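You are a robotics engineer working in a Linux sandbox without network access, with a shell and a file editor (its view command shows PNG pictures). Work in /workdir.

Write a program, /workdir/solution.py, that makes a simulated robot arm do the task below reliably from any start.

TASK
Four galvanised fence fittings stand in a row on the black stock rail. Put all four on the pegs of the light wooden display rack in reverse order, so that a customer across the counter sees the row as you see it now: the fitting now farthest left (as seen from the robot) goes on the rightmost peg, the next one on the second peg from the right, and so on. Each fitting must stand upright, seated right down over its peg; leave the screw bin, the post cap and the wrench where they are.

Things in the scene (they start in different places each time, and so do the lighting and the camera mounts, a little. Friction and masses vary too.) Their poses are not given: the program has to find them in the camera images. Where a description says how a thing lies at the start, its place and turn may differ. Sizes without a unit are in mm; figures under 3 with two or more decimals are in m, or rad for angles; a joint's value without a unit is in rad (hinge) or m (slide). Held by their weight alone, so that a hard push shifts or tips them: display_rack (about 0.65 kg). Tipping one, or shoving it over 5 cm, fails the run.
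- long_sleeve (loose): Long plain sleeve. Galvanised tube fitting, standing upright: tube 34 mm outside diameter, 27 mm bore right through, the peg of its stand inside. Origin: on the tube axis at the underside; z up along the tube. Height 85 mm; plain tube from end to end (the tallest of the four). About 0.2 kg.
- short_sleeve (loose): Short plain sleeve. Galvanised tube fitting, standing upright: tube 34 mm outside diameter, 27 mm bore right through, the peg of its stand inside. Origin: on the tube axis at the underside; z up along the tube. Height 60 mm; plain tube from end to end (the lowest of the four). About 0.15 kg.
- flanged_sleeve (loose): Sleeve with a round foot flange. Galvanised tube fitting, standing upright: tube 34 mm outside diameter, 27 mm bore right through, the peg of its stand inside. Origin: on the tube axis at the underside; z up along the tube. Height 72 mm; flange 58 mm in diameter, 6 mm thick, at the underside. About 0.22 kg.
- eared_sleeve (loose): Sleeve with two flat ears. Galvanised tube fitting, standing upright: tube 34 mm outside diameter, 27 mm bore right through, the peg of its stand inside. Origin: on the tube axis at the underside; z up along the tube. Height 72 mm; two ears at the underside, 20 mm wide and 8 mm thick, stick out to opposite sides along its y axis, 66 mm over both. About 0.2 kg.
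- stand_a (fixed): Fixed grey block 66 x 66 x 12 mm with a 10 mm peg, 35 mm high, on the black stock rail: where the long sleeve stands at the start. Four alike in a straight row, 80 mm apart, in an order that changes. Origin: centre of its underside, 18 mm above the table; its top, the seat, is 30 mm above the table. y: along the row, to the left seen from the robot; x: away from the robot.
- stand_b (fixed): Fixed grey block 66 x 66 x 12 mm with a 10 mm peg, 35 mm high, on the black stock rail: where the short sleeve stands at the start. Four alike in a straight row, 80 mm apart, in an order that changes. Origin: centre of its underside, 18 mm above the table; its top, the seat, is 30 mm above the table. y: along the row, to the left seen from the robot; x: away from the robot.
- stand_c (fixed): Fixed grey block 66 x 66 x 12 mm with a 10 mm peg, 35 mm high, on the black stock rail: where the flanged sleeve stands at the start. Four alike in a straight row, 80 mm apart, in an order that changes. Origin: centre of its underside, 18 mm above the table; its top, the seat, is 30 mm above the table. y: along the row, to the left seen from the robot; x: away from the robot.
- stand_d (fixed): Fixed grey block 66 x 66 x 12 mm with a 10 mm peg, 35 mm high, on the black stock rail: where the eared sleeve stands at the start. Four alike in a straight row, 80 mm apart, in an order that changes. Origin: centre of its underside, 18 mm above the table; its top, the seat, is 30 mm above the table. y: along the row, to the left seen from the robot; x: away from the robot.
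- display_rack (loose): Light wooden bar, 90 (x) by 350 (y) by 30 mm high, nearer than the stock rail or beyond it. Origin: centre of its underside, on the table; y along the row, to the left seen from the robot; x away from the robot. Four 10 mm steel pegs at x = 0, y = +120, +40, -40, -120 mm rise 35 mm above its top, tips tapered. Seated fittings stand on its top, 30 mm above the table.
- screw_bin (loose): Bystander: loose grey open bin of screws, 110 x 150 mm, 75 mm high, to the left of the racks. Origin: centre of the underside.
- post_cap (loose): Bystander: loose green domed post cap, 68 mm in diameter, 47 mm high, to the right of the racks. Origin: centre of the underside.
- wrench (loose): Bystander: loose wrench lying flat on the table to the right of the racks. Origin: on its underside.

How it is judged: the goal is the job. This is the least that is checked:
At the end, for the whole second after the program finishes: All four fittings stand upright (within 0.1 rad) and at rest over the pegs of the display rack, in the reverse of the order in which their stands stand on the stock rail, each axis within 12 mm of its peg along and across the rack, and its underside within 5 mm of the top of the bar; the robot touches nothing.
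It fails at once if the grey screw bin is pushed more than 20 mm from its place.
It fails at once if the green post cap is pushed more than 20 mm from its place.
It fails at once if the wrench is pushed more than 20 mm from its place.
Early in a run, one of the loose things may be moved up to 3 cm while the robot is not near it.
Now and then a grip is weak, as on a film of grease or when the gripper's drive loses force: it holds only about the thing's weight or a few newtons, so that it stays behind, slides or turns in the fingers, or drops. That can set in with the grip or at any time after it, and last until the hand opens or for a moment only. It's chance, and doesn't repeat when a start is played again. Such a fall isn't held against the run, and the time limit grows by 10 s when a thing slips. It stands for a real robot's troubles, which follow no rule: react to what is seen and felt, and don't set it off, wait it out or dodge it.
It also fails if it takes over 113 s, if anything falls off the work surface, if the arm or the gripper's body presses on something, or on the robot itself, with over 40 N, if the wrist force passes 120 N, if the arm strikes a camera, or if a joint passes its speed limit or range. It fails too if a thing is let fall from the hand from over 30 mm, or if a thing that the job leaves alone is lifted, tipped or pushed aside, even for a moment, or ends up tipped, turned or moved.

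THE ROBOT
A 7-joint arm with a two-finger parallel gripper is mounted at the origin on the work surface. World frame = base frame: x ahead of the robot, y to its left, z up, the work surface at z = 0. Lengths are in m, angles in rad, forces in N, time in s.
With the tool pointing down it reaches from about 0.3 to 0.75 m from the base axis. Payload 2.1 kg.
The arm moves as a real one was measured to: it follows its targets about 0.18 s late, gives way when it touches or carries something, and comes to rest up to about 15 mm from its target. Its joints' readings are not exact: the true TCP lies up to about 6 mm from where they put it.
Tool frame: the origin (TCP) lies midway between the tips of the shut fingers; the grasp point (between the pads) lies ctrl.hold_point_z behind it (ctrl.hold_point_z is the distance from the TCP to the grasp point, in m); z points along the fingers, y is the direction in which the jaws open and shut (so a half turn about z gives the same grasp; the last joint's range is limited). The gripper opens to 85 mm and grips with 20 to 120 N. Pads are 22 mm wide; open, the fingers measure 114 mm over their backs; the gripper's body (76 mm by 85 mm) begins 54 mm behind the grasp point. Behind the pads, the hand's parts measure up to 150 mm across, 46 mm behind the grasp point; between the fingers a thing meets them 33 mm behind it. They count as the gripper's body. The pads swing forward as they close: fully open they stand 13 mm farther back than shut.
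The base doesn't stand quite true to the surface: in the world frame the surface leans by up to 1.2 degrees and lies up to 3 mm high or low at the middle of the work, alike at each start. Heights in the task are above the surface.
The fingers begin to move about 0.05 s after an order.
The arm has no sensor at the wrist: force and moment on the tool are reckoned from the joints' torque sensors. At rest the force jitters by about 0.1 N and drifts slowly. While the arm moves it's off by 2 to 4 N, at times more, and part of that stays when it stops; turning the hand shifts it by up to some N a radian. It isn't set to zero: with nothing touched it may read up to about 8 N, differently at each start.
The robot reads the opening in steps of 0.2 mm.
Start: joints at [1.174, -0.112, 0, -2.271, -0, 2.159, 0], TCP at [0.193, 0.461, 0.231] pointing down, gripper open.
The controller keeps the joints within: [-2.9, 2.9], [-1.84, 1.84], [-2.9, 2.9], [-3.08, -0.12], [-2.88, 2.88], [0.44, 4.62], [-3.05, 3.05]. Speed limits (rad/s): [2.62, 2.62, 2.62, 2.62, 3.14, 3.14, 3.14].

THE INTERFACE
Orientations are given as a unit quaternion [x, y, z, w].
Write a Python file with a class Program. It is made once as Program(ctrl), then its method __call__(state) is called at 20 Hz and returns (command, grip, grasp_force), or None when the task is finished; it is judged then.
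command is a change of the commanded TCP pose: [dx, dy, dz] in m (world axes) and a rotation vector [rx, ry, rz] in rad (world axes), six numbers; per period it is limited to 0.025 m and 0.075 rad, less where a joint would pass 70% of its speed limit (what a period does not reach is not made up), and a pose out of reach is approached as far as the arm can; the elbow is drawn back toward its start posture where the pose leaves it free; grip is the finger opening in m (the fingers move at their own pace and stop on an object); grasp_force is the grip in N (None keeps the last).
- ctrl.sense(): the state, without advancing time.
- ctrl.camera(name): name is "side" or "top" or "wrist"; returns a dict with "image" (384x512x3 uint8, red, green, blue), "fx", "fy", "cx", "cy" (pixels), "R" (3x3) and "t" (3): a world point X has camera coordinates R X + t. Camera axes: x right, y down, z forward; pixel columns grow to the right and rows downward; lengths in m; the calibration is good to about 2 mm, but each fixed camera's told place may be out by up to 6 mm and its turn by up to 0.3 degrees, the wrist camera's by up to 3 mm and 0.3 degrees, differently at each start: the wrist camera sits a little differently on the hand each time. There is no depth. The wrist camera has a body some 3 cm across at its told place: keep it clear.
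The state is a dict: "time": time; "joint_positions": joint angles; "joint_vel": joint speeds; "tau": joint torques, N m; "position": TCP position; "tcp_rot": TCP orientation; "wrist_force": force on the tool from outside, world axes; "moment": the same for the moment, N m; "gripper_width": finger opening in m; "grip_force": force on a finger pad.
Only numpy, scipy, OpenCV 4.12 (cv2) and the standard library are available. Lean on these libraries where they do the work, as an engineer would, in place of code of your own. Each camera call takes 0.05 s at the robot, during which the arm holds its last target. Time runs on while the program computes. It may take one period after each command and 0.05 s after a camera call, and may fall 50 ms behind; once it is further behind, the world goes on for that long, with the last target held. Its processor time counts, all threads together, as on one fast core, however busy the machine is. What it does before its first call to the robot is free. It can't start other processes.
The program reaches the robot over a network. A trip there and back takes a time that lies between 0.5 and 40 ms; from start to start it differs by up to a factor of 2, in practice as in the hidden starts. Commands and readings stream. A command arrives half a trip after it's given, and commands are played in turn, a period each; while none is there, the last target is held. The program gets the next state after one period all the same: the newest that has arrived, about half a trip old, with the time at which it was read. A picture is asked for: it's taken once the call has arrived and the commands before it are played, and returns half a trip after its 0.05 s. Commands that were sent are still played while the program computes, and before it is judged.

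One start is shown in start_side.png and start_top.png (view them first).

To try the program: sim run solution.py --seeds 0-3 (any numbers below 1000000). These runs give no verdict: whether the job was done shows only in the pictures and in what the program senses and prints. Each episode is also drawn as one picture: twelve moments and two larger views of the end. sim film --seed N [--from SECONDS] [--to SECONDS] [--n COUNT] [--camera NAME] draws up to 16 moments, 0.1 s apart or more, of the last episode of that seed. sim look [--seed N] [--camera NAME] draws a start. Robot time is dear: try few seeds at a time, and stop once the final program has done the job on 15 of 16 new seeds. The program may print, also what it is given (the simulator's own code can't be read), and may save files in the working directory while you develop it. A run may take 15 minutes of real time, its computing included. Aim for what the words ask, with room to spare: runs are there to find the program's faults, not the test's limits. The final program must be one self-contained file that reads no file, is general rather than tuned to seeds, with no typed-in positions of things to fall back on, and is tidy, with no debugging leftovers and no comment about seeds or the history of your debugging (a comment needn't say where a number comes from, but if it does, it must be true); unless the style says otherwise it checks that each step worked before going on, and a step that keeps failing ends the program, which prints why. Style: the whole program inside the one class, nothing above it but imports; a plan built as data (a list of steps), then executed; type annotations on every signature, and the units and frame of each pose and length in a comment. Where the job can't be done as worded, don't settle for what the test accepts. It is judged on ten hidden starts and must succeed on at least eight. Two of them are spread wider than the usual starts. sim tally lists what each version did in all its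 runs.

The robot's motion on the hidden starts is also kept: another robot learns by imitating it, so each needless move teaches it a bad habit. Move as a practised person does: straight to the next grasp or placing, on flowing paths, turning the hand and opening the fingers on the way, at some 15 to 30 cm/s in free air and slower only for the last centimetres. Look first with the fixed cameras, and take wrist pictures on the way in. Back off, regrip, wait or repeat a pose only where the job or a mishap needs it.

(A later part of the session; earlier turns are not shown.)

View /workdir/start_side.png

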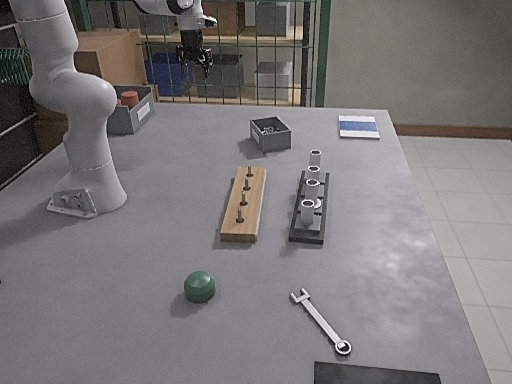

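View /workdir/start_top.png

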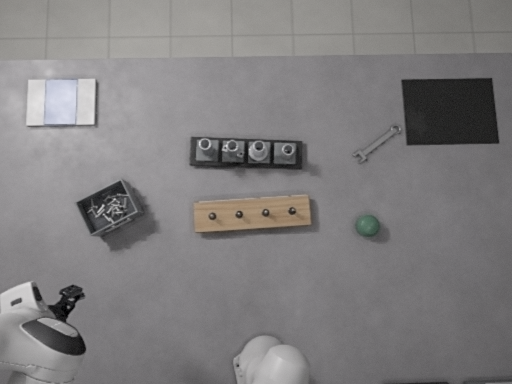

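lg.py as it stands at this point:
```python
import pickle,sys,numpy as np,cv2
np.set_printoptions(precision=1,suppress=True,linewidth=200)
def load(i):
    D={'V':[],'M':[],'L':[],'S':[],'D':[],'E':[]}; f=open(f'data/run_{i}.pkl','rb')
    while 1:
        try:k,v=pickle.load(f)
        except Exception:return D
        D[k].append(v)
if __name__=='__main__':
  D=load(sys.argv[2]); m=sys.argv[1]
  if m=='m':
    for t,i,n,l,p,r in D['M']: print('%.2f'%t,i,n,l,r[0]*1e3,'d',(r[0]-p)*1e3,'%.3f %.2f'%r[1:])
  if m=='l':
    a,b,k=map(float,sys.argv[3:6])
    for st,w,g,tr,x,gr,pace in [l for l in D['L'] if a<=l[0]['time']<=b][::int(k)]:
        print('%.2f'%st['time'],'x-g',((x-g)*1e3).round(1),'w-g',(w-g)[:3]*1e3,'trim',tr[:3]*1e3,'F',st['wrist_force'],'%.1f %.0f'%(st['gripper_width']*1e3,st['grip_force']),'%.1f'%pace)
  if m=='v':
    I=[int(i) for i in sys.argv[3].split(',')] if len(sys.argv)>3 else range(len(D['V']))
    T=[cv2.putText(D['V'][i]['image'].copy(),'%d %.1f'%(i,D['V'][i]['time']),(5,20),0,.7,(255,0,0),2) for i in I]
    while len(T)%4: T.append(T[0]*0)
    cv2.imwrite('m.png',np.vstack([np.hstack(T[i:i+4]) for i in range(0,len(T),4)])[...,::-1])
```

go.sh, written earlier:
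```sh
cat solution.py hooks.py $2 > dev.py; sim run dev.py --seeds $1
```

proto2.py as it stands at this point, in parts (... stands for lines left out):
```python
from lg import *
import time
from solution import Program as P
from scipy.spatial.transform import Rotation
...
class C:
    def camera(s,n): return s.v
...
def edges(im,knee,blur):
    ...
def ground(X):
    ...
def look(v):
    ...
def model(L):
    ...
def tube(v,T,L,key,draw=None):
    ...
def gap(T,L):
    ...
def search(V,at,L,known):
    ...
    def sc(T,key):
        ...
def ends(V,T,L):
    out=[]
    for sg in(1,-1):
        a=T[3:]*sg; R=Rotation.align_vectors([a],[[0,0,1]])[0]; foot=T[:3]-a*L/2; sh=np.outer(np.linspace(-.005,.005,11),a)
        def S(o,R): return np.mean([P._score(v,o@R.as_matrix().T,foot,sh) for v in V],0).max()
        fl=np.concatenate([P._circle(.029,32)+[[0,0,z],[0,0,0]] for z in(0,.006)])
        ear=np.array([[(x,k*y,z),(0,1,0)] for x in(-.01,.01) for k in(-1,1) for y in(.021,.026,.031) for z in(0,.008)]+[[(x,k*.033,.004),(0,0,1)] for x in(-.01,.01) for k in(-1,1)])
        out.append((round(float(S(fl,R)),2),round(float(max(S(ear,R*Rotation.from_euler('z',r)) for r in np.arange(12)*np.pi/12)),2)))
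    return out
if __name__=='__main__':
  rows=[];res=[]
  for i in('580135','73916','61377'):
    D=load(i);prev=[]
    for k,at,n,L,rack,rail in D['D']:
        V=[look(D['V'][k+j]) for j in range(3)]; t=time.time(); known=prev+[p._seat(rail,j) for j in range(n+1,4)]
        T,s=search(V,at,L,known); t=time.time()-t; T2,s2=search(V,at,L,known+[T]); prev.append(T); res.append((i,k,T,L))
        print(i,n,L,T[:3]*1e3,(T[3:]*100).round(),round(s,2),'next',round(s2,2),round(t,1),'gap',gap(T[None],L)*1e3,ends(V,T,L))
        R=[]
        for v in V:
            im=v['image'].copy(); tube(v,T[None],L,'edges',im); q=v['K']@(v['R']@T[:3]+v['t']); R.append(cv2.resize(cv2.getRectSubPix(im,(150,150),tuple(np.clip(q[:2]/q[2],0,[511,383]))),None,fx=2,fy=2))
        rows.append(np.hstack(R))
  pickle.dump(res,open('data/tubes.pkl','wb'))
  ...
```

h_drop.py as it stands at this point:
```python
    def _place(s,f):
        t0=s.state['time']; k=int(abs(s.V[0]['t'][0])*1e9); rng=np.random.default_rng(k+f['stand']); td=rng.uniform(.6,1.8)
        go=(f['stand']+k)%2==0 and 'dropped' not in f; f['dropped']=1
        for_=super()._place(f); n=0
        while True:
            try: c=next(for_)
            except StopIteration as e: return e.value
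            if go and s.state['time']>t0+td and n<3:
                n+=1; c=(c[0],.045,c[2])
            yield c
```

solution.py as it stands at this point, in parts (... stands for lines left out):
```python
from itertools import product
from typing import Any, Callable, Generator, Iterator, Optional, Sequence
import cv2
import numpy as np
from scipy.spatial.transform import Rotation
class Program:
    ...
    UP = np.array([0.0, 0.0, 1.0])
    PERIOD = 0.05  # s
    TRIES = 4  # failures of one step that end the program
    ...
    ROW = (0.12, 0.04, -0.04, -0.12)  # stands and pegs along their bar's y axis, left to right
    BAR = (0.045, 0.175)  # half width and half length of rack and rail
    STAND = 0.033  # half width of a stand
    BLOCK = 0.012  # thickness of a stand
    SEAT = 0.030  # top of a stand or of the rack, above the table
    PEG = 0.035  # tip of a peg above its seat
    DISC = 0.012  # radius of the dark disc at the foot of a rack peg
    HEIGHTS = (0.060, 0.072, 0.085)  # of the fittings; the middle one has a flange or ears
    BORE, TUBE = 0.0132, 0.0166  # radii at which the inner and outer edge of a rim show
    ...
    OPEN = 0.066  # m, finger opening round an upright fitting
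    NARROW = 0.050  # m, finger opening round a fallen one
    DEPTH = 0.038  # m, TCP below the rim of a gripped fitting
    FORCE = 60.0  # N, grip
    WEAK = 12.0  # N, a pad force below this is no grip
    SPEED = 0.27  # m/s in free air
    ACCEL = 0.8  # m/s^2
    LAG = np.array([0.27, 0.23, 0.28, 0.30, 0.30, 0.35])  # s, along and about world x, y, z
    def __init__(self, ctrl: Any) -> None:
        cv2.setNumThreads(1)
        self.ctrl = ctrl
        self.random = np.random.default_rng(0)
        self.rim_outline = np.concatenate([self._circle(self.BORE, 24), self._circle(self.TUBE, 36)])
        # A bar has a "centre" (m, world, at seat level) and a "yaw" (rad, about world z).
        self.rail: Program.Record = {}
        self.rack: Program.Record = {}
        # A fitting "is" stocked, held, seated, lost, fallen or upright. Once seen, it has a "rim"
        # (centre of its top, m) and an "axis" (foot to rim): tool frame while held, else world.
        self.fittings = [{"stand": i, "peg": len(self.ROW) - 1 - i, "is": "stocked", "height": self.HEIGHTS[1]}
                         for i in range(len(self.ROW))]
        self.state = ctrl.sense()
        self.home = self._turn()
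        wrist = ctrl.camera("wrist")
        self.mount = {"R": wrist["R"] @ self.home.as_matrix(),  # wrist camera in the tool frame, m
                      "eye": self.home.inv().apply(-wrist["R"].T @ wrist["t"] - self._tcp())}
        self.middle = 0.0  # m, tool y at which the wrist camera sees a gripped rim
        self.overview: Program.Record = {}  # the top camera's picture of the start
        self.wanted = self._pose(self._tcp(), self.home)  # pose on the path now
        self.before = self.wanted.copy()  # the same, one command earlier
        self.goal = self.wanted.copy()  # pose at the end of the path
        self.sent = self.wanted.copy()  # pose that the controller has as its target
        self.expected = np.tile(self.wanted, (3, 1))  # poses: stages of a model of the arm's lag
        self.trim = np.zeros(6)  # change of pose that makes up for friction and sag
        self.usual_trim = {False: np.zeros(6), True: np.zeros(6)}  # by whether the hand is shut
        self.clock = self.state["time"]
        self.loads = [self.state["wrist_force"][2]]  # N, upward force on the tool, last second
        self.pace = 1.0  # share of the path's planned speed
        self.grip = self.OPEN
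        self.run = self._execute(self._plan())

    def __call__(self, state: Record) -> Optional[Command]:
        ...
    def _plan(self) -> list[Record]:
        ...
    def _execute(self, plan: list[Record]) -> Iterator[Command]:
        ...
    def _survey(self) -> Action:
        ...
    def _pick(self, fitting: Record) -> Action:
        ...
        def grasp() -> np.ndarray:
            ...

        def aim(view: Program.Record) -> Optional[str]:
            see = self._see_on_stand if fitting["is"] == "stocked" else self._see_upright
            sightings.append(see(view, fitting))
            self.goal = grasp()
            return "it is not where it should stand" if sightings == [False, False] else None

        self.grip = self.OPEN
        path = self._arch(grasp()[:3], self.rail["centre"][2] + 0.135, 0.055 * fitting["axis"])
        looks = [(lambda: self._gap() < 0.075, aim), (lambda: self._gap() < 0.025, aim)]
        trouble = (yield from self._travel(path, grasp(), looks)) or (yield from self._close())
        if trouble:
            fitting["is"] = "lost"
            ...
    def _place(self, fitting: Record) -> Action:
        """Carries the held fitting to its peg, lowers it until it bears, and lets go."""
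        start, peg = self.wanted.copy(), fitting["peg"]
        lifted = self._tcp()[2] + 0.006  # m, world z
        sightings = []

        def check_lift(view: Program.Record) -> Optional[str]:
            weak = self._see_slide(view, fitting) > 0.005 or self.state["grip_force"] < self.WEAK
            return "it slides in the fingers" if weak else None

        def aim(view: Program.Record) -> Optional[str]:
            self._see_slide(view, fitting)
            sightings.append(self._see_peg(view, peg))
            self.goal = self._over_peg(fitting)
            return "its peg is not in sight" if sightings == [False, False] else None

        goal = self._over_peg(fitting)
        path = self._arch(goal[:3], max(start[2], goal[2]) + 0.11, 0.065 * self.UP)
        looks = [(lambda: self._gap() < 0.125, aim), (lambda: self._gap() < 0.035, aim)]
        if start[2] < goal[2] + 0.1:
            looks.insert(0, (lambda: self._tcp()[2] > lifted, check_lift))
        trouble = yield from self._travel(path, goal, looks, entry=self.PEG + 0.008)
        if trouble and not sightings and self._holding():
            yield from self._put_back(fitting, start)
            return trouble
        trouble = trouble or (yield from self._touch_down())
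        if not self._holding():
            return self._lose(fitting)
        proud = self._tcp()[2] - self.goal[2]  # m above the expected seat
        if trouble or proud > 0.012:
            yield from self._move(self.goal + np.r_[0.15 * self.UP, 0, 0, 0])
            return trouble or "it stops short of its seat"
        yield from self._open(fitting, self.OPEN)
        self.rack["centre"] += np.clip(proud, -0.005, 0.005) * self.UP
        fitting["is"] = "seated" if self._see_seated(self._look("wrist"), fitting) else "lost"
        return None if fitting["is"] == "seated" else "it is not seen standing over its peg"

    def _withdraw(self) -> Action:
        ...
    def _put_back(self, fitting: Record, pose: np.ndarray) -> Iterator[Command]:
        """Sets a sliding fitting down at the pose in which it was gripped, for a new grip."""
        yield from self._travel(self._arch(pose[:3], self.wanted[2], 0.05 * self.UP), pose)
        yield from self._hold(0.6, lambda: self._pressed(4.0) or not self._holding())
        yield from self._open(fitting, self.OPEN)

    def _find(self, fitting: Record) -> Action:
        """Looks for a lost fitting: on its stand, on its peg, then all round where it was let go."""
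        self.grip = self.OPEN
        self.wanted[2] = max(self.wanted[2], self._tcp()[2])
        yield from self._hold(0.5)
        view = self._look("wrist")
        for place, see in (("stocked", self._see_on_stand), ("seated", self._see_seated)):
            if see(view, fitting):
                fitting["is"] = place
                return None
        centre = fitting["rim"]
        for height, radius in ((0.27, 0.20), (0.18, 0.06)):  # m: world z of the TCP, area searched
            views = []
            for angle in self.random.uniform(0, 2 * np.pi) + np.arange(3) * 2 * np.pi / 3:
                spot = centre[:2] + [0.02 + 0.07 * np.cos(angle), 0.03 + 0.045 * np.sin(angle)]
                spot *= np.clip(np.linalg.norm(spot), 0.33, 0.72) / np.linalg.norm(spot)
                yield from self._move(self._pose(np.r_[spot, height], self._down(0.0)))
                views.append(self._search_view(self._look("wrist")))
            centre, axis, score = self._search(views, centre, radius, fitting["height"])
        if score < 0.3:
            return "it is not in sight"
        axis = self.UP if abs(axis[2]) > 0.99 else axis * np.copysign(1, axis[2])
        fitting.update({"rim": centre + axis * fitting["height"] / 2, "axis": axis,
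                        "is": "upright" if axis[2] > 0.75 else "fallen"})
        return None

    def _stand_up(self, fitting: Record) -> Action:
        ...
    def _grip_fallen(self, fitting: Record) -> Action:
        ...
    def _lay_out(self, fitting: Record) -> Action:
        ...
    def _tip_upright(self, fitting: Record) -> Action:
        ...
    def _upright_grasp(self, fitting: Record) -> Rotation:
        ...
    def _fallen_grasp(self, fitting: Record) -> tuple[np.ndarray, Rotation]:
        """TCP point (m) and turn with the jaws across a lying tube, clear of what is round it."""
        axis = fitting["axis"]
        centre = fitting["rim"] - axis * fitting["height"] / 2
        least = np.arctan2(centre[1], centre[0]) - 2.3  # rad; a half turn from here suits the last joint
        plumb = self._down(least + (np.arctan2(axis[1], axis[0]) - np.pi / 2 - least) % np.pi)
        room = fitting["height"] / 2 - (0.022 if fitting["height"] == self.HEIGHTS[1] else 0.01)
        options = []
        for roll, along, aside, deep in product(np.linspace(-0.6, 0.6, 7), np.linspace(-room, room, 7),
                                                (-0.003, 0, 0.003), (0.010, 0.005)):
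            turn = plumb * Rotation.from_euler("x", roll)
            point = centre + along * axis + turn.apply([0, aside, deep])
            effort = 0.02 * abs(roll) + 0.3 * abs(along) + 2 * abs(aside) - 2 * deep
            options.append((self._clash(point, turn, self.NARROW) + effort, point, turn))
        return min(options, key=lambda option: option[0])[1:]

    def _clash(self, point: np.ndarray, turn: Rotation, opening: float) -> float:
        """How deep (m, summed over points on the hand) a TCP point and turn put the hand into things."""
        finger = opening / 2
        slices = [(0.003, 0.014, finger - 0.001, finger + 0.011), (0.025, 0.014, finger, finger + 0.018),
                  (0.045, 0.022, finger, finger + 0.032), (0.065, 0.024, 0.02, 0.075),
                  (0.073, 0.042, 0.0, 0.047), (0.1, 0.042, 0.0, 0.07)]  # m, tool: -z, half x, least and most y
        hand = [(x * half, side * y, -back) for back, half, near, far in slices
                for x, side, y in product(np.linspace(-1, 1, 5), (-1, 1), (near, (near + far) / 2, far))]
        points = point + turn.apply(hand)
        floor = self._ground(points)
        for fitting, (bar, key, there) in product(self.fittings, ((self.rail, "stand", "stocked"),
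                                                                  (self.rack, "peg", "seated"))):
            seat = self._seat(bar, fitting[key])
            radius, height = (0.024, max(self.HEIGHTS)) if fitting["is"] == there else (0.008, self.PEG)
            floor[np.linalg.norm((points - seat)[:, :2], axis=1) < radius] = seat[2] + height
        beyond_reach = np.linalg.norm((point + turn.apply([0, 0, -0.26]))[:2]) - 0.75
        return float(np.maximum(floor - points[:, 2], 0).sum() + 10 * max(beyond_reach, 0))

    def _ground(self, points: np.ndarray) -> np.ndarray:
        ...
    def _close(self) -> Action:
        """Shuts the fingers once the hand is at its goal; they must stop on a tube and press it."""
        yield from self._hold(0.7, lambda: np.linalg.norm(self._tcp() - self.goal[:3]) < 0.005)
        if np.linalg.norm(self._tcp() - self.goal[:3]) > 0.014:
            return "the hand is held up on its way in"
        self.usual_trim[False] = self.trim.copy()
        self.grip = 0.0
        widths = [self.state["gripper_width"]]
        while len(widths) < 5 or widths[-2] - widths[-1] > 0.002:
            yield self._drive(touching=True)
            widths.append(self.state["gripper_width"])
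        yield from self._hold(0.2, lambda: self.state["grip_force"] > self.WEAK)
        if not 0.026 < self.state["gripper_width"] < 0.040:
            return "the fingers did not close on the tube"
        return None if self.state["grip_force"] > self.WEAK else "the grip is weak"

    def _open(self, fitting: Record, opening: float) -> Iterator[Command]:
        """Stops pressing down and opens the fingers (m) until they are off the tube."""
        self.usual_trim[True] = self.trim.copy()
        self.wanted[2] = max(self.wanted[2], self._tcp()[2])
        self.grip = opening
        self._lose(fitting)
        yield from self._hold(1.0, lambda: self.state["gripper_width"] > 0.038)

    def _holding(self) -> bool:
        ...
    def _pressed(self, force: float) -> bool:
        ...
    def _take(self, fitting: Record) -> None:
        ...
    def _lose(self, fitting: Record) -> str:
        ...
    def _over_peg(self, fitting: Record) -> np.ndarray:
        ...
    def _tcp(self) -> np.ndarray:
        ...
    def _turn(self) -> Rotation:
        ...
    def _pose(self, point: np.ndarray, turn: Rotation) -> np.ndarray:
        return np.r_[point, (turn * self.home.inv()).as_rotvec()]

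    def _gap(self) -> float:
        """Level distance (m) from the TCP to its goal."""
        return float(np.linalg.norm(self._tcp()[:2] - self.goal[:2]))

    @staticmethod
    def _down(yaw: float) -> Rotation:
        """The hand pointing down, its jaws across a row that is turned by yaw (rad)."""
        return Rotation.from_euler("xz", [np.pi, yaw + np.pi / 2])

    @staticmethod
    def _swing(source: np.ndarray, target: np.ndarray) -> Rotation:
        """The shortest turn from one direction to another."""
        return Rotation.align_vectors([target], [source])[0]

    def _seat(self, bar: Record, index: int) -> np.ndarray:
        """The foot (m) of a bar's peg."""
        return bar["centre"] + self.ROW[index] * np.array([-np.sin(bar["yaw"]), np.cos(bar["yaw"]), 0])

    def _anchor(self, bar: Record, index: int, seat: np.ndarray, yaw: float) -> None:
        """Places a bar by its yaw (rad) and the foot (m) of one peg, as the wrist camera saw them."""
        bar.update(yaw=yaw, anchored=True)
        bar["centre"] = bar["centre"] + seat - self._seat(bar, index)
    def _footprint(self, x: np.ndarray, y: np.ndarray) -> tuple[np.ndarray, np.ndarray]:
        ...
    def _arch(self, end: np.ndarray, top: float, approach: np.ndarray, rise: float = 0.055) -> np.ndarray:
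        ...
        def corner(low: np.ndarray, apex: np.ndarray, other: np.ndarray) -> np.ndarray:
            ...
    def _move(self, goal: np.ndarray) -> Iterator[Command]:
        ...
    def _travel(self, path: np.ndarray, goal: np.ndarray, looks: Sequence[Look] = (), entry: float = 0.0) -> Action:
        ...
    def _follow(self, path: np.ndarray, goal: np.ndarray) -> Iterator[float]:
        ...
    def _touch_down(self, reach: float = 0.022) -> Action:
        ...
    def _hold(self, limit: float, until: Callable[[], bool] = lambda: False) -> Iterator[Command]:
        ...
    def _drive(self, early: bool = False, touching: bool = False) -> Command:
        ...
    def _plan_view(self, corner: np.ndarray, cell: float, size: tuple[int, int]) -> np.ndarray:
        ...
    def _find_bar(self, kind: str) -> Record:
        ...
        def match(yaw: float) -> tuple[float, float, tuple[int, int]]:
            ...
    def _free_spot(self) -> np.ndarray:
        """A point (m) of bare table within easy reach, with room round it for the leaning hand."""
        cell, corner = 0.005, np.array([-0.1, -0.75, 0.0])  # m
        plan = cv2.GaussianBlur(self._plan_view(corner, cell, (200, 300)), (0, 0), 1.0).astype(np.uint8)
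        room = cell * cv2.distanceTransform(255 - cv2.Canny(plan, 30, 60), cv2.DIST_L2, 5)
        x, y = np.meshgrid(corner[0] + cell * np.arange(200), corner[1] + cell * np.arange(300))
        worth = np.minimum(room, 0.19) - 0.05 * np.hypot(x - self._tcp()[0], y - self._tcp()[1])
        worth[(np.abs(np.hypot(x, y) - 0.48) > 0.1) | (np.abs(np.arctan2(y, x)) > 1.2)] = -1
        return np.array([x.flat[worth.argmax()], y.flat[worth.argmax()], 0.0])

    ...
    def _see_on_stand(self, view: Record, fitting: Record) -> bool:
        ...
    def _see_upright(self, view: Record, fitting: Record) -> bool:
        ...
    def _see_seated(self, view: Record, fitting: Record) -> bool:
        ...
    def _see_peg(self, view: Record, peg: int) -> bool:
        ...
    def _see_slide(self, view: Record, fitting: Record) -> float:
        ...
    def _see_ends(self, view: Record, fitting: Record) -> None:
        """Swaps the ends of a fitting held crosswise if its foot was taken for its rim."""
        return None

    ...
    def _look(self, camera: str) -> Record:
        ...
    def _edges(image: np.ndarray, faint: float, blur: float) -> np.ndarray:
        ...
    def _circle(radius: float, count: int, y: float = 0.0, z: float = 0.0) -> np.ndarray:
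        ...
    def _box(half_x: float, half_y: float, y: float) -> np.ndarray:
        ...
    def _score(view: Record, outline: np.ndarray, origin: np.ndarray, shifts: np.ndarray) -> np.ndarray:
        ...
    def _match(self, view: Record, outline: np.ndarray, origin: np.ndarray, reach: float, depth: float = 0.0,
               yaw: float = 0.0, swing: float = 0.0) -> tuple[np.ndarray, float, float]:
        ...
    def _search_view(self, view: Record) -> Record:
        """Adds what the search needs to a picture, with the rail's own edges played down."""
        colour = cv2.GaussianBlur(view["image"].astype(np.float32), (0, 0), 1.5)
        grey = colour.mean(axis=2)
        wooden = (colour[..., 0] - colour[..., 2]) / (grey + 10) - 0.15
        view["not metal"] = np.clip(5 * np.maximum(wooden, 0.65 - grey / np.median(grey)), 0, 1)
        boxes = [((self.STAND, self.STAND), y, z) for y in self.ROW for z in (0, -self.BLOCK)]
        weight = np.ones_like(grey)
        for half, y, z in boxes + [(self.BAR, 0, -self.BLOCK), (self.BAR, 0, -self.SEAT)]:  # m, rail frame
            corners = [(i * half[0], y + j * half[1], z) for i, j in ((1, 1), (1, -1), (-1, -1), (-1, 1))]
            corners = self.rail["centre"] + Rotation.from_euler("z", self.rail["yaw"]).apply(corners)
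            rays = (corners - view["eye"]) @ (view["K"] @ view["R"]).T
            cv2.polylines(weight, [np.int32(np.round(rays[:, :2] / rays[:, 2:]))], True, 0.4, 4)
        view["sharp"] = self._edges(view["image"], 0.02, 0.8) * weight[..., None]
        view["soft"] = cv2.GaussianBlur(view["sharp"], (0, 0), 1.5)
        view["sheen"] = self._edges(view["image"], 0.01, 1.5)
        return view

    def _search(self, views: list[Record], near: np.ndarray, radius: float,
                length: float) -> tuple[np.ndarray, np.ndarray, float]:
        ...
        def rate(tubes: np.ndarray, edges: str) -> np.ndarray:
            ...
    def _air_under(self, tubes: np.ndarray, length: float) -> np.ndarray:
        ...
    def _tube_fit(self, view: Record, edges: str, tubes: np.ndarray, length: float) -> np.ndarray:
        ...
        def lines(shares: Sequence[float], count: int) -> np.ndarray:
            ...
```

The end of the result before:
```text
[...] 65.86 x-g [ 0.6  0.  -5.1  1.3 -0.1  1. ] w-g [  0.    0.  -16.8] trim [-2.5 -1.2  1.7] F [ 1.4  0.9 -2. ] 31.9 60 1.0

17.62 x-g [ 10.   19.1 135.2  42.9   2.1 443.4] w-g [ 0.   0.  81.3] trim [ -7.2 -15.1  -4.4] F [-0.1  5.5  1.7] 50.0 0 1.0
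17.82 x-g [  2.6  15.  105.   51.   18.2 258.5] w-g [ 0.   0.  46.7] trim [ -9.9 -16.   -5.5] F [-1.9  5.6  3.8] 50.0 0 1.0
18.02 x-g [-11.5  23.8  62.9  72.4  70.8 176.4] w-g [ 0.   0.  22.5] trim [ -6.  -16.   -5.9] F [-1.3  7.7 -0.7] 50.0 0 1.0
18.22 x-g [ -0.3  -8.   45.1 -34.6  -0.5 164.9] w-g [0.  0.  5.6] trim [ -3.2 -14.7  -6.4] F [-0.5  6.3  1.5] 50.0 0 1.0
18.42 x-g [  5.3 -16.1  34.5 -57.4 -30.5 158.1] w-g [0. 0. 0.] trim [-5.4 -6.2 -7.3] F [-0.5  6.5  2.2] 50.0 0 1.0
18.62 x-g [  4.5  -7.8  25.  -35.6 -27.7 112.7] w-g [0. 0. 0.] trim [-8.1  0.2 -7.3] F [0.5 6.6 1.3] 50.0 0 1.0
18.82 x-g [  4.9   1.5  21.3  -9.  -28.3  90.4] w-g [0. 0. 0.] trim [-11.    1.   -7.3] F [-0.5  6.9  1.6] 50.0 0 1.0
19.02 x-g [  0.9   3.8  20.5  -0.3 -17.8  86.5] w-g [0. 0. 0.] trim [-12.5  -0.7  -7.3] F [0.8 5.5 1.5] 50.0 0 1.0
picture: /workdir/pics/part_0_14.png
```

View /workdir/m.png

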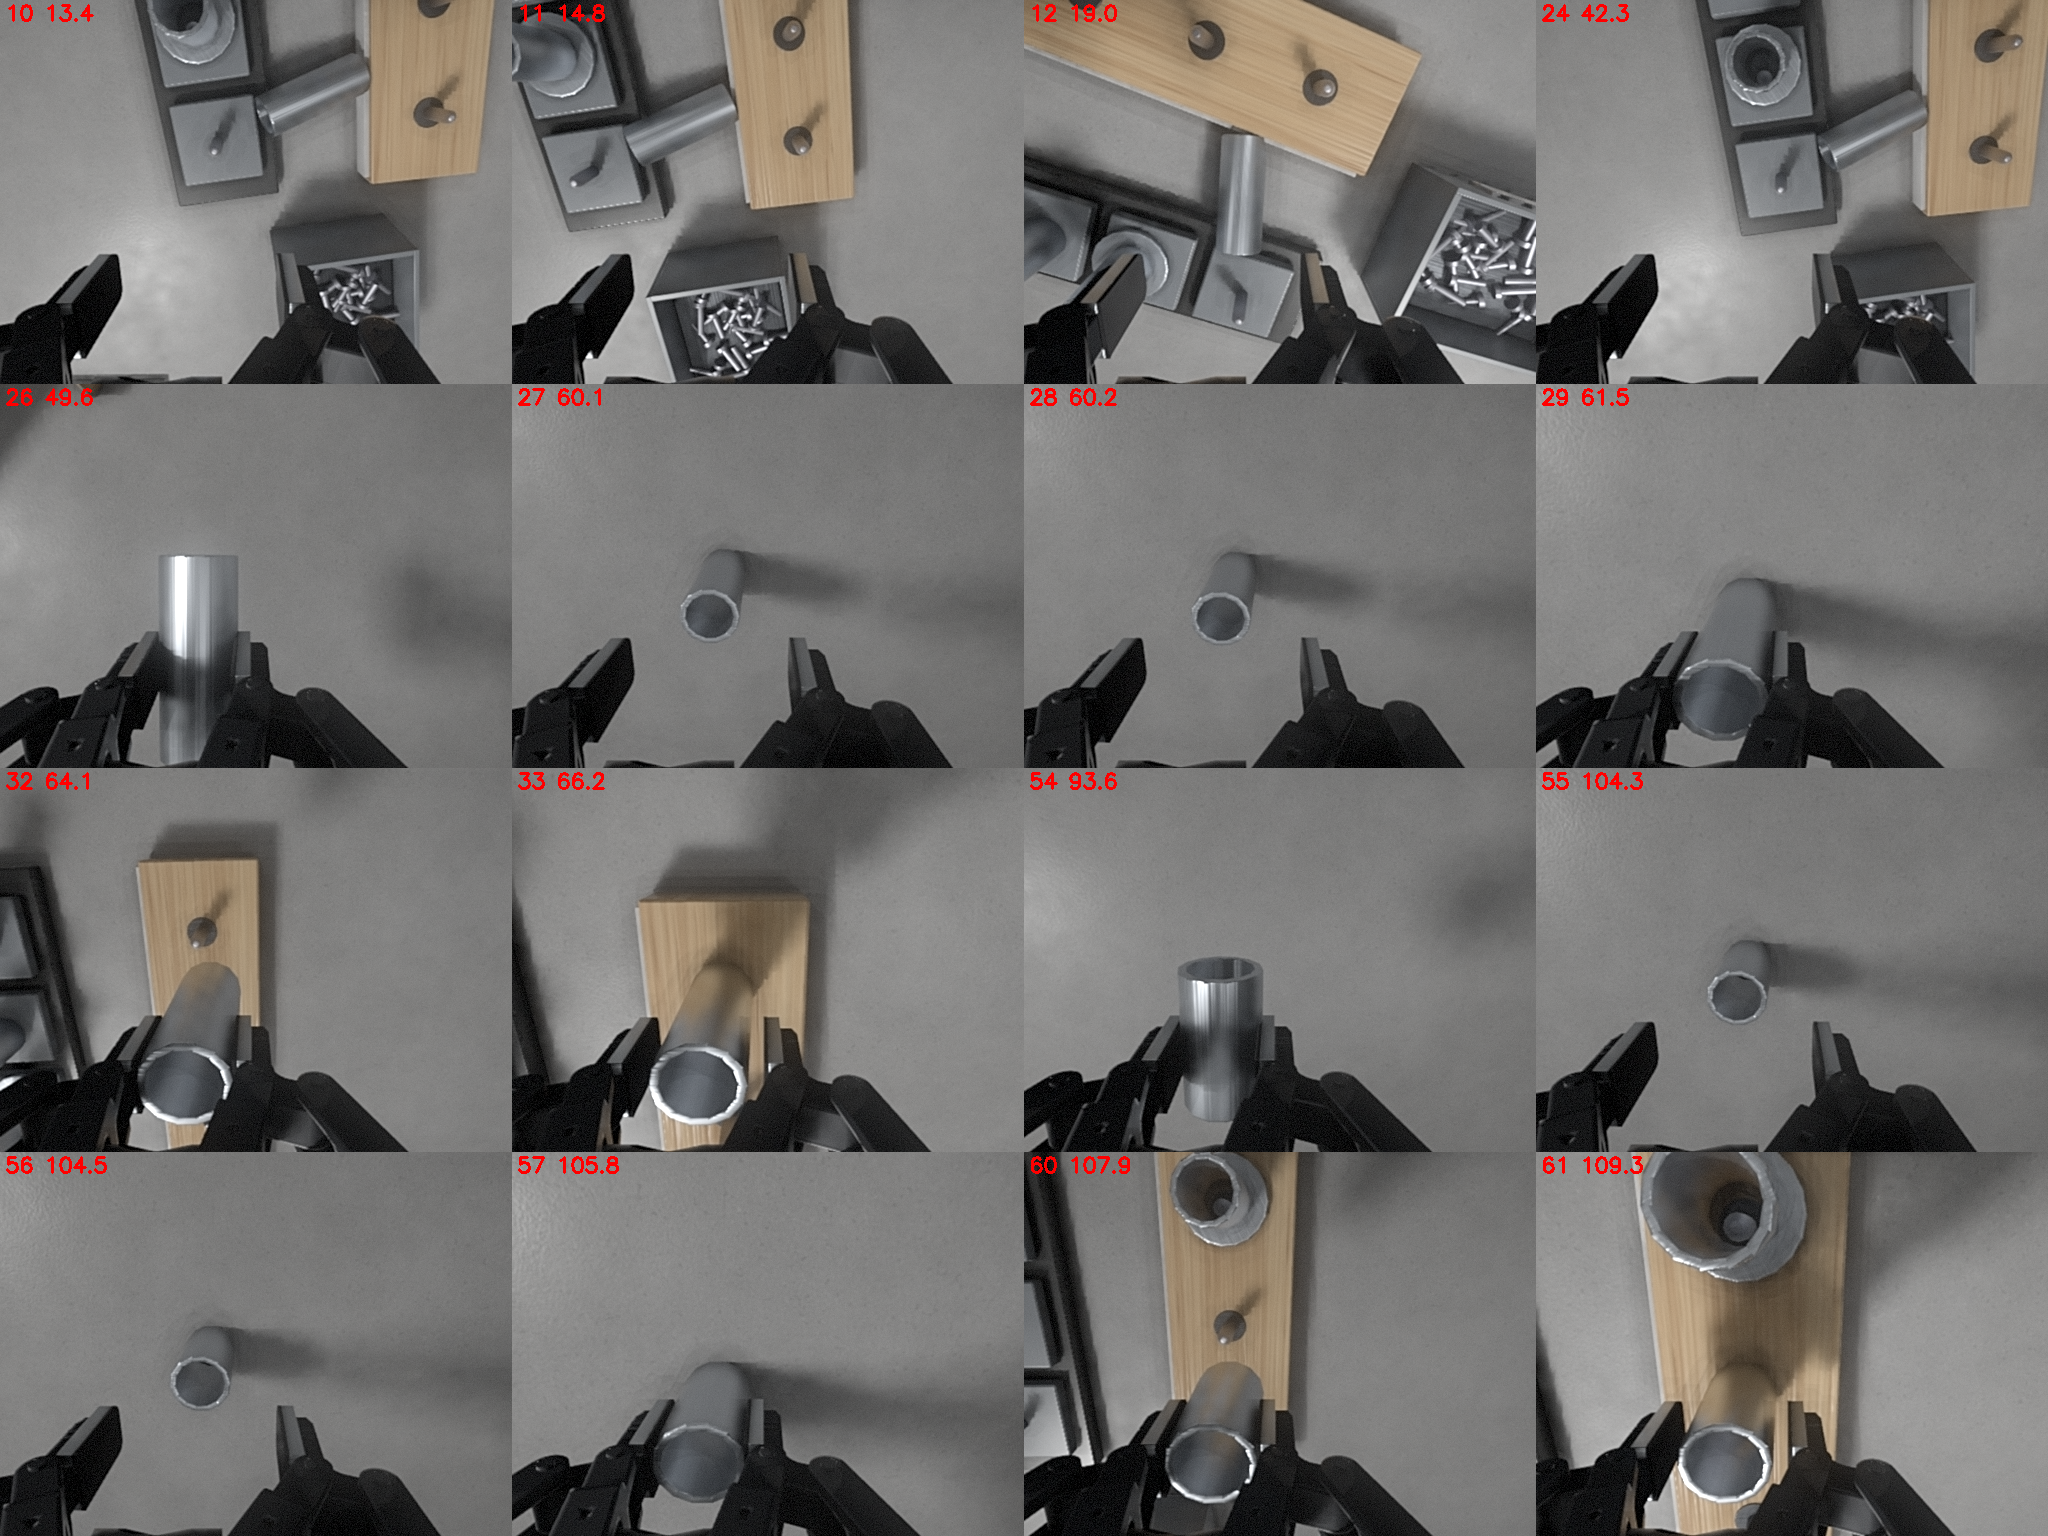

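```bash
cd /workdir; python3 lg.py l 184566 32 32.9 1 | cut -c1-30,100-; cat > ends.py <<'E'
from lg import *
from solution import Program as P, Rotation
S=[]
for i,k,T,L in pickle.load(open('data/tubes.pkl','rb')):
    if abs(T[5])<.7 and not(i=='73916' and k==24): S.append((load(i)['V'][k:k+3],T[:3],T[3:],L))
for i in ['338678','184566']+sys.argv[1:]:
    D=load(i)
    for k,a,r,*_ in D['D'][1::2]: S.append((D['V'][k-3:k],r[0],r[1],a[-1]))
rows=[]
for n,(V,c,a,L) in enumerate(S):
    row=[];f=[]
    for sg in(1,-1):
        g=[]
        for v in V:
            def pr(X): Y=X@v['R'].T+v['t']; return Y[...,:2]/Y[...,2:]*v['fx']+[v['cx'],v['cy']]
            e=c+sg*a*L/2; q=pr(e); row.append(cv2.resize(cv2.getRectSubPix(v['image'],(50,50),tuple(np.clip(q,0,[511,383]))),None,fx=3,fy=3,interpolation=cv2.INTER_CUBIC))
            th=cv2.morphologyEx(v['image'][...,2],cv2.MORPH_TOPHAT,np.ones((3,3),'u1'))
            th=np.sqrt(np.maximum(cv2.cornerMinEigenVal(v['image'][...,2].astype('f4'),3),0))
            m=np.zeros(th.shape,'u1'); cv2.polylines(m,[np.int32(pr(e+P._swing(P.UP,a).apply(P._circle(.014,24)[:,0])).round())],True,1,5)
            g.append(np.sort(th[m>0])[-15:].mean() if m.any() else 0)
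        f.append(np.array(g)); row.append(np.zeros((150,8 if sg>0 else 30,3),'u1'))
    print(n,L,*f,round(f[0].mean()/f[1].mean(),2)); rows.append(cv2.putText(np.hstack(row),str(n),(3,18),0,.6,(255,0,0),2))
if len(rows)%2: rows.append(rows[0]*0)
h=len(rows)//2; cv2.imwrite('m.png',np.hstack([np.vstack(rows[:h]),np.vstack(rows[h:])])[...,::-1])
E
python3 ends.py
```

View /workdir/m.png

```text
32.02 x-g [ 1.5  0.5  2.1 -7.10.0 0 1.0
32.08 x-g [ 1.3  0.9  1.3 -6.47.6 0 1.0
32.12 x-g [ 1.3  1.2  1.2 -5.40.4 0 1.0
32.17 x-g [ 1.3  1.5  1.1 -4.33.0 3 1.0
32.23 x-g [  365.3  -105.5    3.   0.2] F [-0.2  0.7  0.7] 31.2 60 1.0
32.27 x-g [  365.3  -105.4    2.8  0.1] F [0.1 1.3 1.7] 31.2 61 1.0
32.33 x-g [  365.3  -105.4    2.5  0. ] F [0.2 1.3 2.3] 31.2 61 1.0
32.38 x-g [  365.3  -105.4    2.3  0.1] F [0.1 1.5 0.9] 31.2 61 1.0
32.42 x-g [  365.3  -105.4    2.1  0.2] F [ 0.5  1.3 -1.9] 31.6 48 1.0
32.48 x-g [  365.4  -105.5    1.8  0.4] F [ 0.6  2.  -2.6] 32.4 11 1.0
32.52 x-g [  365.8  -105.5    1.6  0.6] F [ 0.   2.  -3.3] 32.4 8 1.0
32.58 x-g [  366.8  -105.2    1.4  0.8] F [ 0.4  2.3 -3. ] 32.4 7 1.0
32.62 x-g [  367.9  -104.9    1.1  0.9] F [ 0.9  1.6 -3.2] 32.4 6 1.0
32.67 x-g [  368.6  -104.4    0.7  1.1] F [ 2.3  1.1 -3.5] 32.4 4 1.0
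32.73 x-g [  369.   -103.8    0.3  1.2] F [ 2.   1.4 -3.2] 27.8 0 1.0
32.77 x-g [  368.9  -103.2    0.2  1.2] F [ 1.9  1.3 -3.1] 19.9 0 1.0
32.83 x-g [  368.3  -102.7    0.8  1.2] F [ 1.6  1.1 -2. ] 11.9 0 1.0
32.88 x-g [  367.2  -102.5    1.3  1.2] F [ 1.3  2.2 -1.4] 10.2 0 1.0
0 0.072 [36.4 37.5 30.1] [25.6 20.1 24.7] 1.48
1 0.085 [21.4 27.6 21. ] [17.5 14.2 14.6] 1.51
2 0.072 [24.4 25.3 27.2] [19.7 12.5 27.1] 1.3
3 0.072 [38.5 43.9 47.9] [12.4 27.  28.1] 1.93
4 0.085 [45.6 20.3 22.7] [19.5 15.8 22.8] 1.52
5 0.06 [21.1 21.2 21.7] [13.  15.3 14.3] 1.5
6 0.085 [19.9 20.6 19.5] [10.1 25.2 10.4] 1.31
7 0.06 [14.3 12.6 19.3] [27.3 21.7 19.8] 0.67
8 0.072 [20.5 35.6 22.6] [25.8 20.7 21.4] 1.16
9 0.085 [14.1 17.2 16.7] [23.8 22.8 13.1] 0.8
10 0.085 [16.2 17.6 15.6] [16.4 14.3 18.3] 1.01
11 0.085 [20.3 14.3 27.5] [15.2 18.5 18.1] 1.2
12 0.085 [19.8 17.1 20.5] [14.6 15.2 13.9] 1.31
13 0.085 [17.7 41.9 14.1] [20.4 12.6 19.7] 1.4
14 0.085 [25.6 25.2 18.6] [15.5 15.1 18.6] 1.41
15 0.085 [17.8 30.2 23.8] [20.9 14.2 19.3] 1.32
16 0.06 [28.6 21.7 37.1] [18.6 10.6 14.6] 2.0
```

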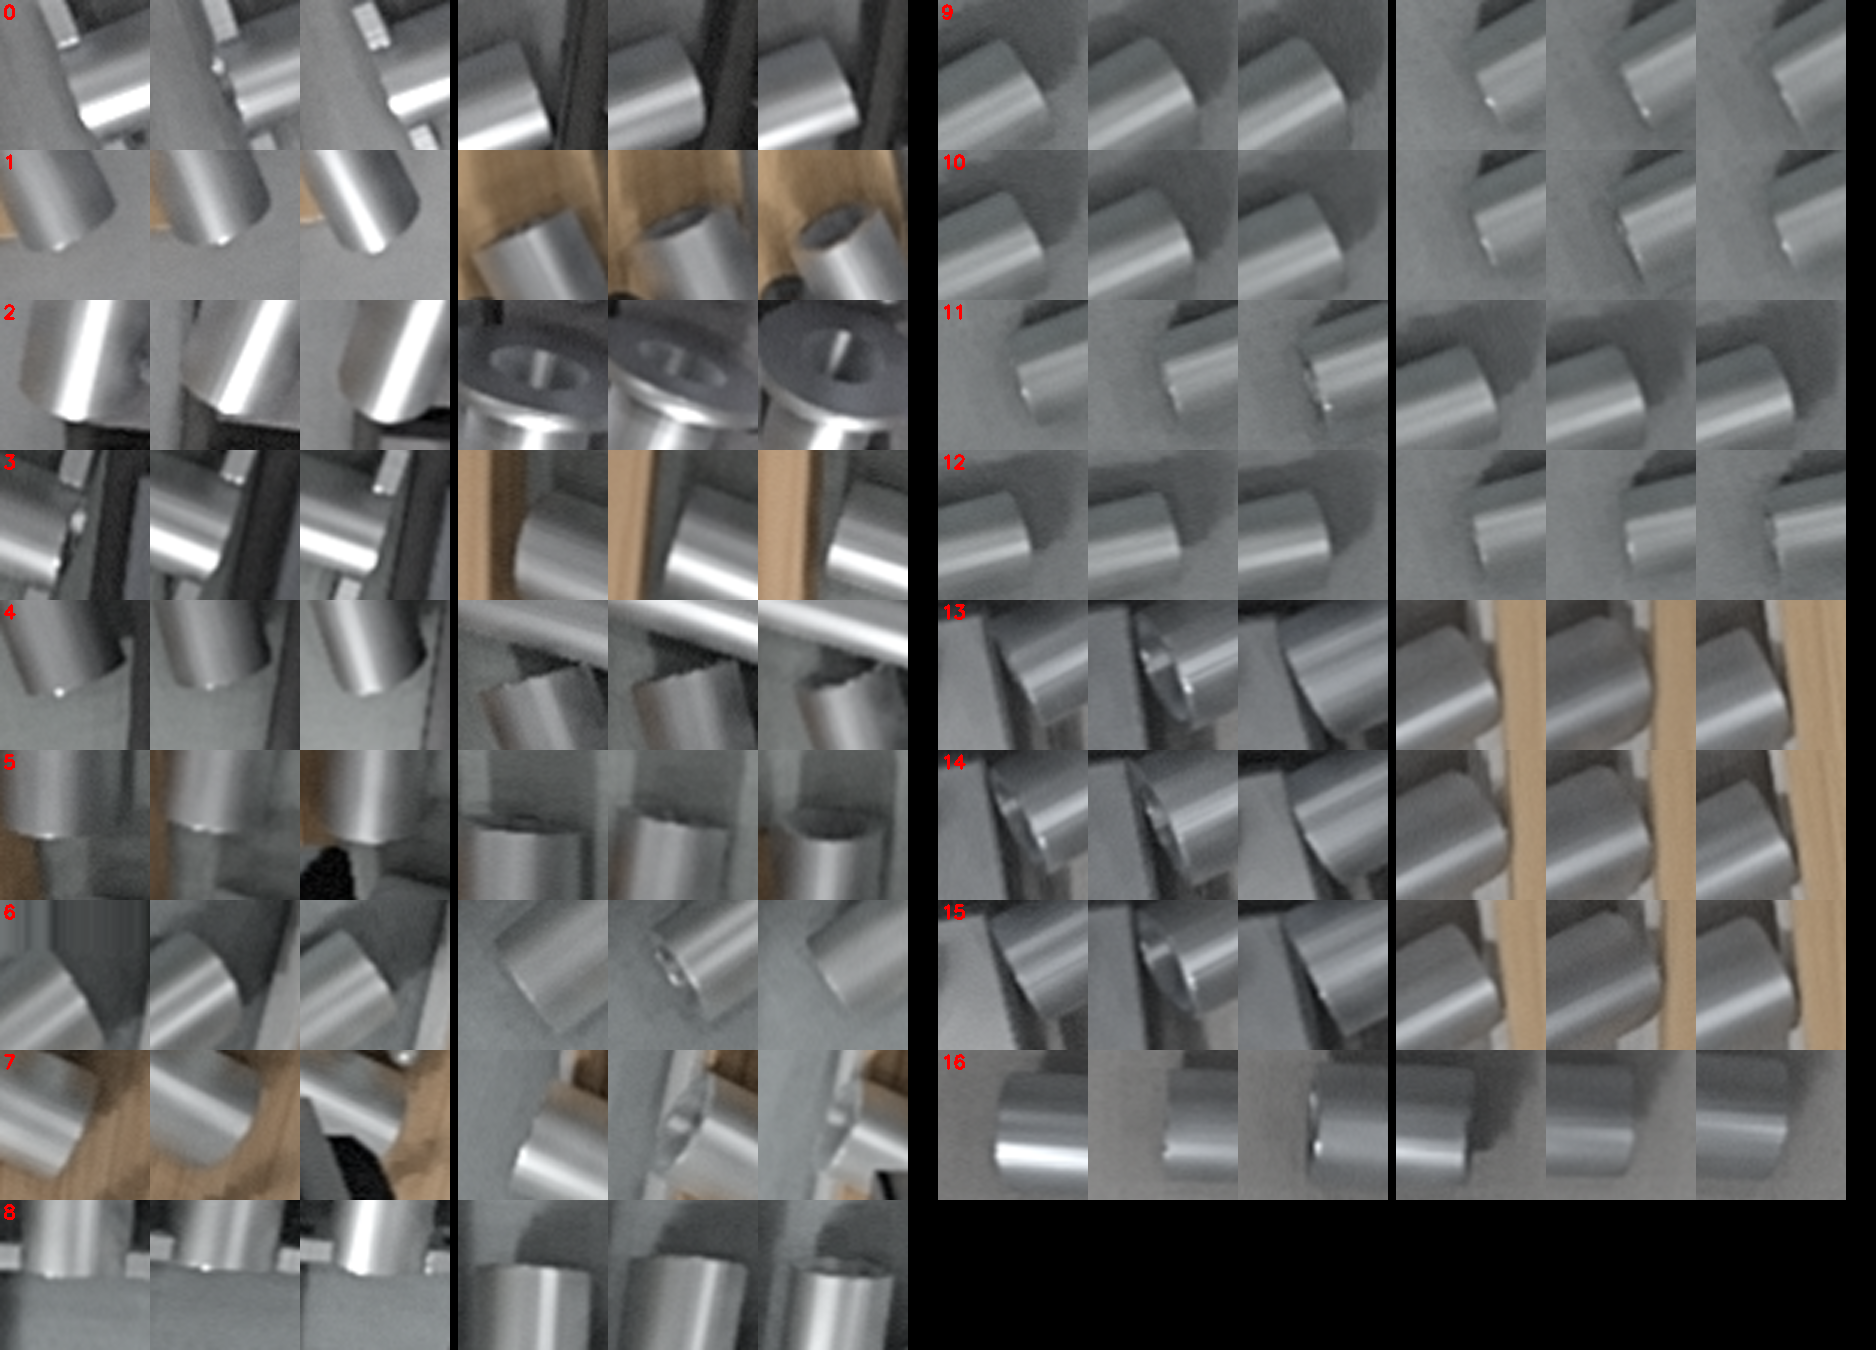

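```bash
cd /workdir; cat > ed.py <<'E'
s=open('/workdir/solution.py').read()
def rep(a,b):
    global s
    assert s.count(a)==1,(s.count(a),a)
    s=s.replace(a,b); open('/workdir/solution.py','w').write(s)
E
python3 - <<'E'
from ed import rep
rep('''        """Swaps the ends of a fitting held crosswise if its foot was taken for its rim."""
        return None
''','''        """Tells foot from rim on a fitting held crosswise over bare table, by what sticks out near the camera."""
        if fitting["height"] != self.HEIGHTS[1]:
            return  # a plain sleeve is alike at both ends
        half = fitting["height"] / 2
        centre = fitting["rim"] - half * fitting["axis"]  # m, tool frame
        near = fitting["axis"] * -np.copysign(1, fitting["axis"][0])
        beside = np.array([centre + (half + along) * near + [0, side * y, 0] for along, side, y in
                           product(np.linspace(-0.012, 0.012, 25), (-1, 1), np.linspace(0.022, 0.032, 11))])
        u, v = np.float32(self._pixels(view | self.mount, beside[beside[:, 0] < -0.02])).T
        strength = np.linalg.norm(cv2.remap(view["edges"], u[None], v[None], cv2.INTER_LINEAR), axis=2)
        fitting["axis"] = -near if np.mean(strength > 0.35) > 0.04 else near
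        fitting["rim"] = centre + half * fitting["axis"]
''')
rep('''    @staticmethod
    def _circle(''','''    @staticmethod
    def _pixels(view: Record, points: np.ndarray) -> np.ndarray:
        """Column and row at which points (m, the view's frame) show."""
        rays = (points - view["eye"]) @ (view["K"] @ view["R"]).T
        return rays[:, :2] / rays[:, 2:]

    @staticmethod
    def _circle(''')
rep('''            rays = (corners - view["eye"]) @ (view["K"] @ view["R"]).T
            cv2.polylines(weight, [np.int32(np.round(rays[:, :2] / rays[:, 2:]))], True, 0.4, 4)''','''            cv2.polylines(weight, [np.int32(np.round(self._pixels(view, corners)))], True, 0.4, 4)''')
rep('''        for roll, along, aside, deep in product(np.linspace(-0.6, 0.6, 7), np.linspace(-room, room, 7),
                                                (-0.003, 0, 0.003), (0.010, 0.005)):
            turn = plumb * Rotation.from_euler("x", roll)
            point = centre + along * axis + turn.apply([0, aside, deep])
            effort = 0.02 * abs(roll) + 0.3 * abs(along) + 2 * abs(aside) - 2 * deep
''','''        for pitch, roll, along, aside, deep in product((-0.35, 0, 0.35), np.linspace(-0.6, 0.6, 7),
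                                                       np.linspace(-room, room, 5), (-0.003, 0, 0.003), (0.016, 0.011)):
            turn = plumb * Rotation.from_euler("yx", [pitch, roll])
            point = centre + along * axis + turn.apply([0, aside - self.middle, deep])
            effort = 0.05 * abs(pitch) + 0.02 * abs(roll) + 0.3 * abs(along) + 2 * abs(aside) - 4 * deep
''')
rep('''        beyond_reach = np.linalg.norm((point + turn.apply([0, 0, -0.26]))[:2]) - 0.75
        return float(np.maximum(floor - points[:, 2], 0).sum() + 10 * max(beyond_reach, 0))''','''        wrist = np.linalg.norm((point + turn.apply([0, 0, -0.26]))[:2])  # m from the base axis
        return float(np.maximum(floor - points[:, 2], 0).sum() + 5 * max(wrist - 0.75, 0.33 - wrist, 0))''')
rep("(np.abs(np.hypot(x, y) - 0.48) > 0.1)","(np.abs(np.hypot(x, y) - 0.51) > 0.09)")
rep('''        for height, radius in ((0.27, 0.20), (0.18, 0.06)):  # m: world z of the TCP, area searched
''','''        rounds = [(0.27, 0.20), (0.18, 0.07)]  # m: world z of the TCP, radius searched
        if np.linalg.norm((centre - fitting.pop("found", np.inf))[:2]) < 0.06:
            del rounds[0]  # it was lost again where it lay
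        for height, radius in rounds:
''')
rep('''        fitting.update({"rim": centre + axis * fitting["height"] / 2, "axis": axis,''','''        fitting.update({"rim": centre + axis * fitting["height"] / 2, "axis": axis, "found": centre,''')
rep('''        yield from self._hold(0.7, lambda: np.linalg.norm(self._tcp() - self.goal[:3]) < 0.005)''','''        yield from self._hold(0.7, lambda: np.linalg.norm(self._tcp() - self.goal[:3]) < 0.006)''')
rep('''def _open(self, fitting: Record, opening: float)''','''def _open(self, fitting: Record)''')
rep("opens the fingers (m) until","opens the fingers until")
rep("self.grip = opening","self.grip = self.OPEN")
import ed
open('solution.py','w').write(ed.s.replace("_open(fitting, self.OPEN)","_open(fitting)"))
E
sed -i "s/go=(f\['stand'\]+k)%2==0 and/go=f['height']==.072 and/" h_drop.py; sh go.sh 15-17 h_drop.py
```

```text
seed 15: ran (70.54 s, 7.17 s of it while the program computed)
  peaks (forces smoothed over 0.04 s; joint_speed as a share of its limit): {'wrist_N': 13.59, 'joint_speed': 0.63}
  printed:
    log /workdir/data/run_975698.pkl
    5.8 s, seat fitting 1: it slipped out of the fingers
     9.5 search 11 [ 527.2 -352.8   24.3] [-43.  85. -30.] 0.35
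     15.9 search 14 [ 525.7 -349.1   20.4] [-43.  87. -25.] 0.47
     grasp [ 528.6 -347.7    4.4] [  -0.   -0. -100.] clash 0.000
    20.9 s, stand fitting 1 up: the hand is held up on its way in
     27.9 search 18 [ 525.7 -349.6   24.2] [ 40. -86.  31.] 0.42
     grasp [ 528.6 -348.3    8.2] [  -0.   -0. -100.] clash 0.000
     spot [ 260. -385.    0.]
     ends 18 0.072 [ 95.1   0.  -30.9] [-95.1  -0.   30.9]
    39.6 s, stand fitting 1 up: nothing is felt underneath
     45.3 search 23 [ 253.3 -398.1   14.7] [89. 44. 11.] 0.39
     51.0 search 26 [ 255.9 -395.6   24.8] [76. 45. 47.] 0.35
     grasp [ 254.3 -392.9    8.8] [   0.   -0. -100.] clash 0.000
     spot [ 255. -390.    0.]
     ends 26 0.072 [ 88.6   0.  -46.4] [ 88.6   0.  -46.4]
    57.2 s, stand fitting 1 up: nothing is felt underneath
     62.8 search 31 [ 262.5 -397.7   23.8] [77. 47. 44.] 0.38
     grasp [ 260.8 -395.     7.8] [   0.   -0. -100.] clash 0.000
     spot [ 260. -395.    0.]
     ends 31 0.072 [ 90.    0.  -43.5] [ 90.    0.  -43.5]
    69.2 s, stand fitting 1 up: nothing is felt underneath
    Stopping: 'stand fitting 1 up' failed 4 times; the last time, nothing is felt underneath.
seed 16: ran (73.3 s, 5.66 s of it while the program computed)
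  peaks (forces smoothed over 0.04 s; joint_speed as a share of its limit): {'wrist_N': 8.18, 'joint_speed': 0.68}
  printed:
    log /workdir/data/run_315161.pkl
    5.3 s, seat fitting 1: it slipped out of the fingers
     9.9 search 10 [677.2  33.9  57.2] [-43. -32.  85.] 0.39
     16.0 search 13 [671.   28.7  75.8] [-47. -35.  81.] 0.25
    16.0 s, find fitting 1: it is not in sight
     21.3 search 17 [519.1   5.6  31.6] [ -7. -95.  30.] 0.37
     27.1 search 20 [522.   12.   18.8] [ -2.  99. -12.] 0.4
     grasp [523.4  25.9   6.1] [   0.    0. -100.] clash 0.003
     spot [ 195. -375.    0.]
     ends 20 0.072 [-99.3   0.  -12.2] [99.3 -0.  12.2]
    48.3 s, seat fitting 1: its peg is not in sight
    54.0 s, seat fitting 2: it slides in the fingers
    All four fittings are seated.
seed 17: ran (64.25 s, 2.71 s of it while the program computed)
  peaks (forces smoothed over 0.04 s; joint_speed as a share of its limit): {'wrist_N': 6.82, 'joint_speed': 0.69}
  printed:
    log /workdir/data/run_713392.pkl
    17.7 s, seat fitting 3: it slipped out of the fingers
     22.2 search 25 [563.2 -56.5  26.3] [93. 22. 29.] 0.43
     27.9 search 28 [561.6 -53.4  20.7] [-93. -30. -23.] 0.5
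     grasp [561.3 -52.5   4.7] [   0.   -0. -100.] clash 0.000
     spot [ 165. -390.    0.]
     ends 28 0.072 [ 97.3   0.  -22.9] [-97.3  -0.   22.9]
    55.1 s, seat fitting 4: it slides in the fingers
    60.0 s, seat fitting 4: its peg is not in sight
    All four fittings are seated.
seed 15 drawn, picture: /workdir/pics/film_22_15.png
seed 16 drawn, picture: /workdir/pics/film_22_16.png
seed 17 drawn, picture: /workdir/pics/film_22_17.png
3 run
```

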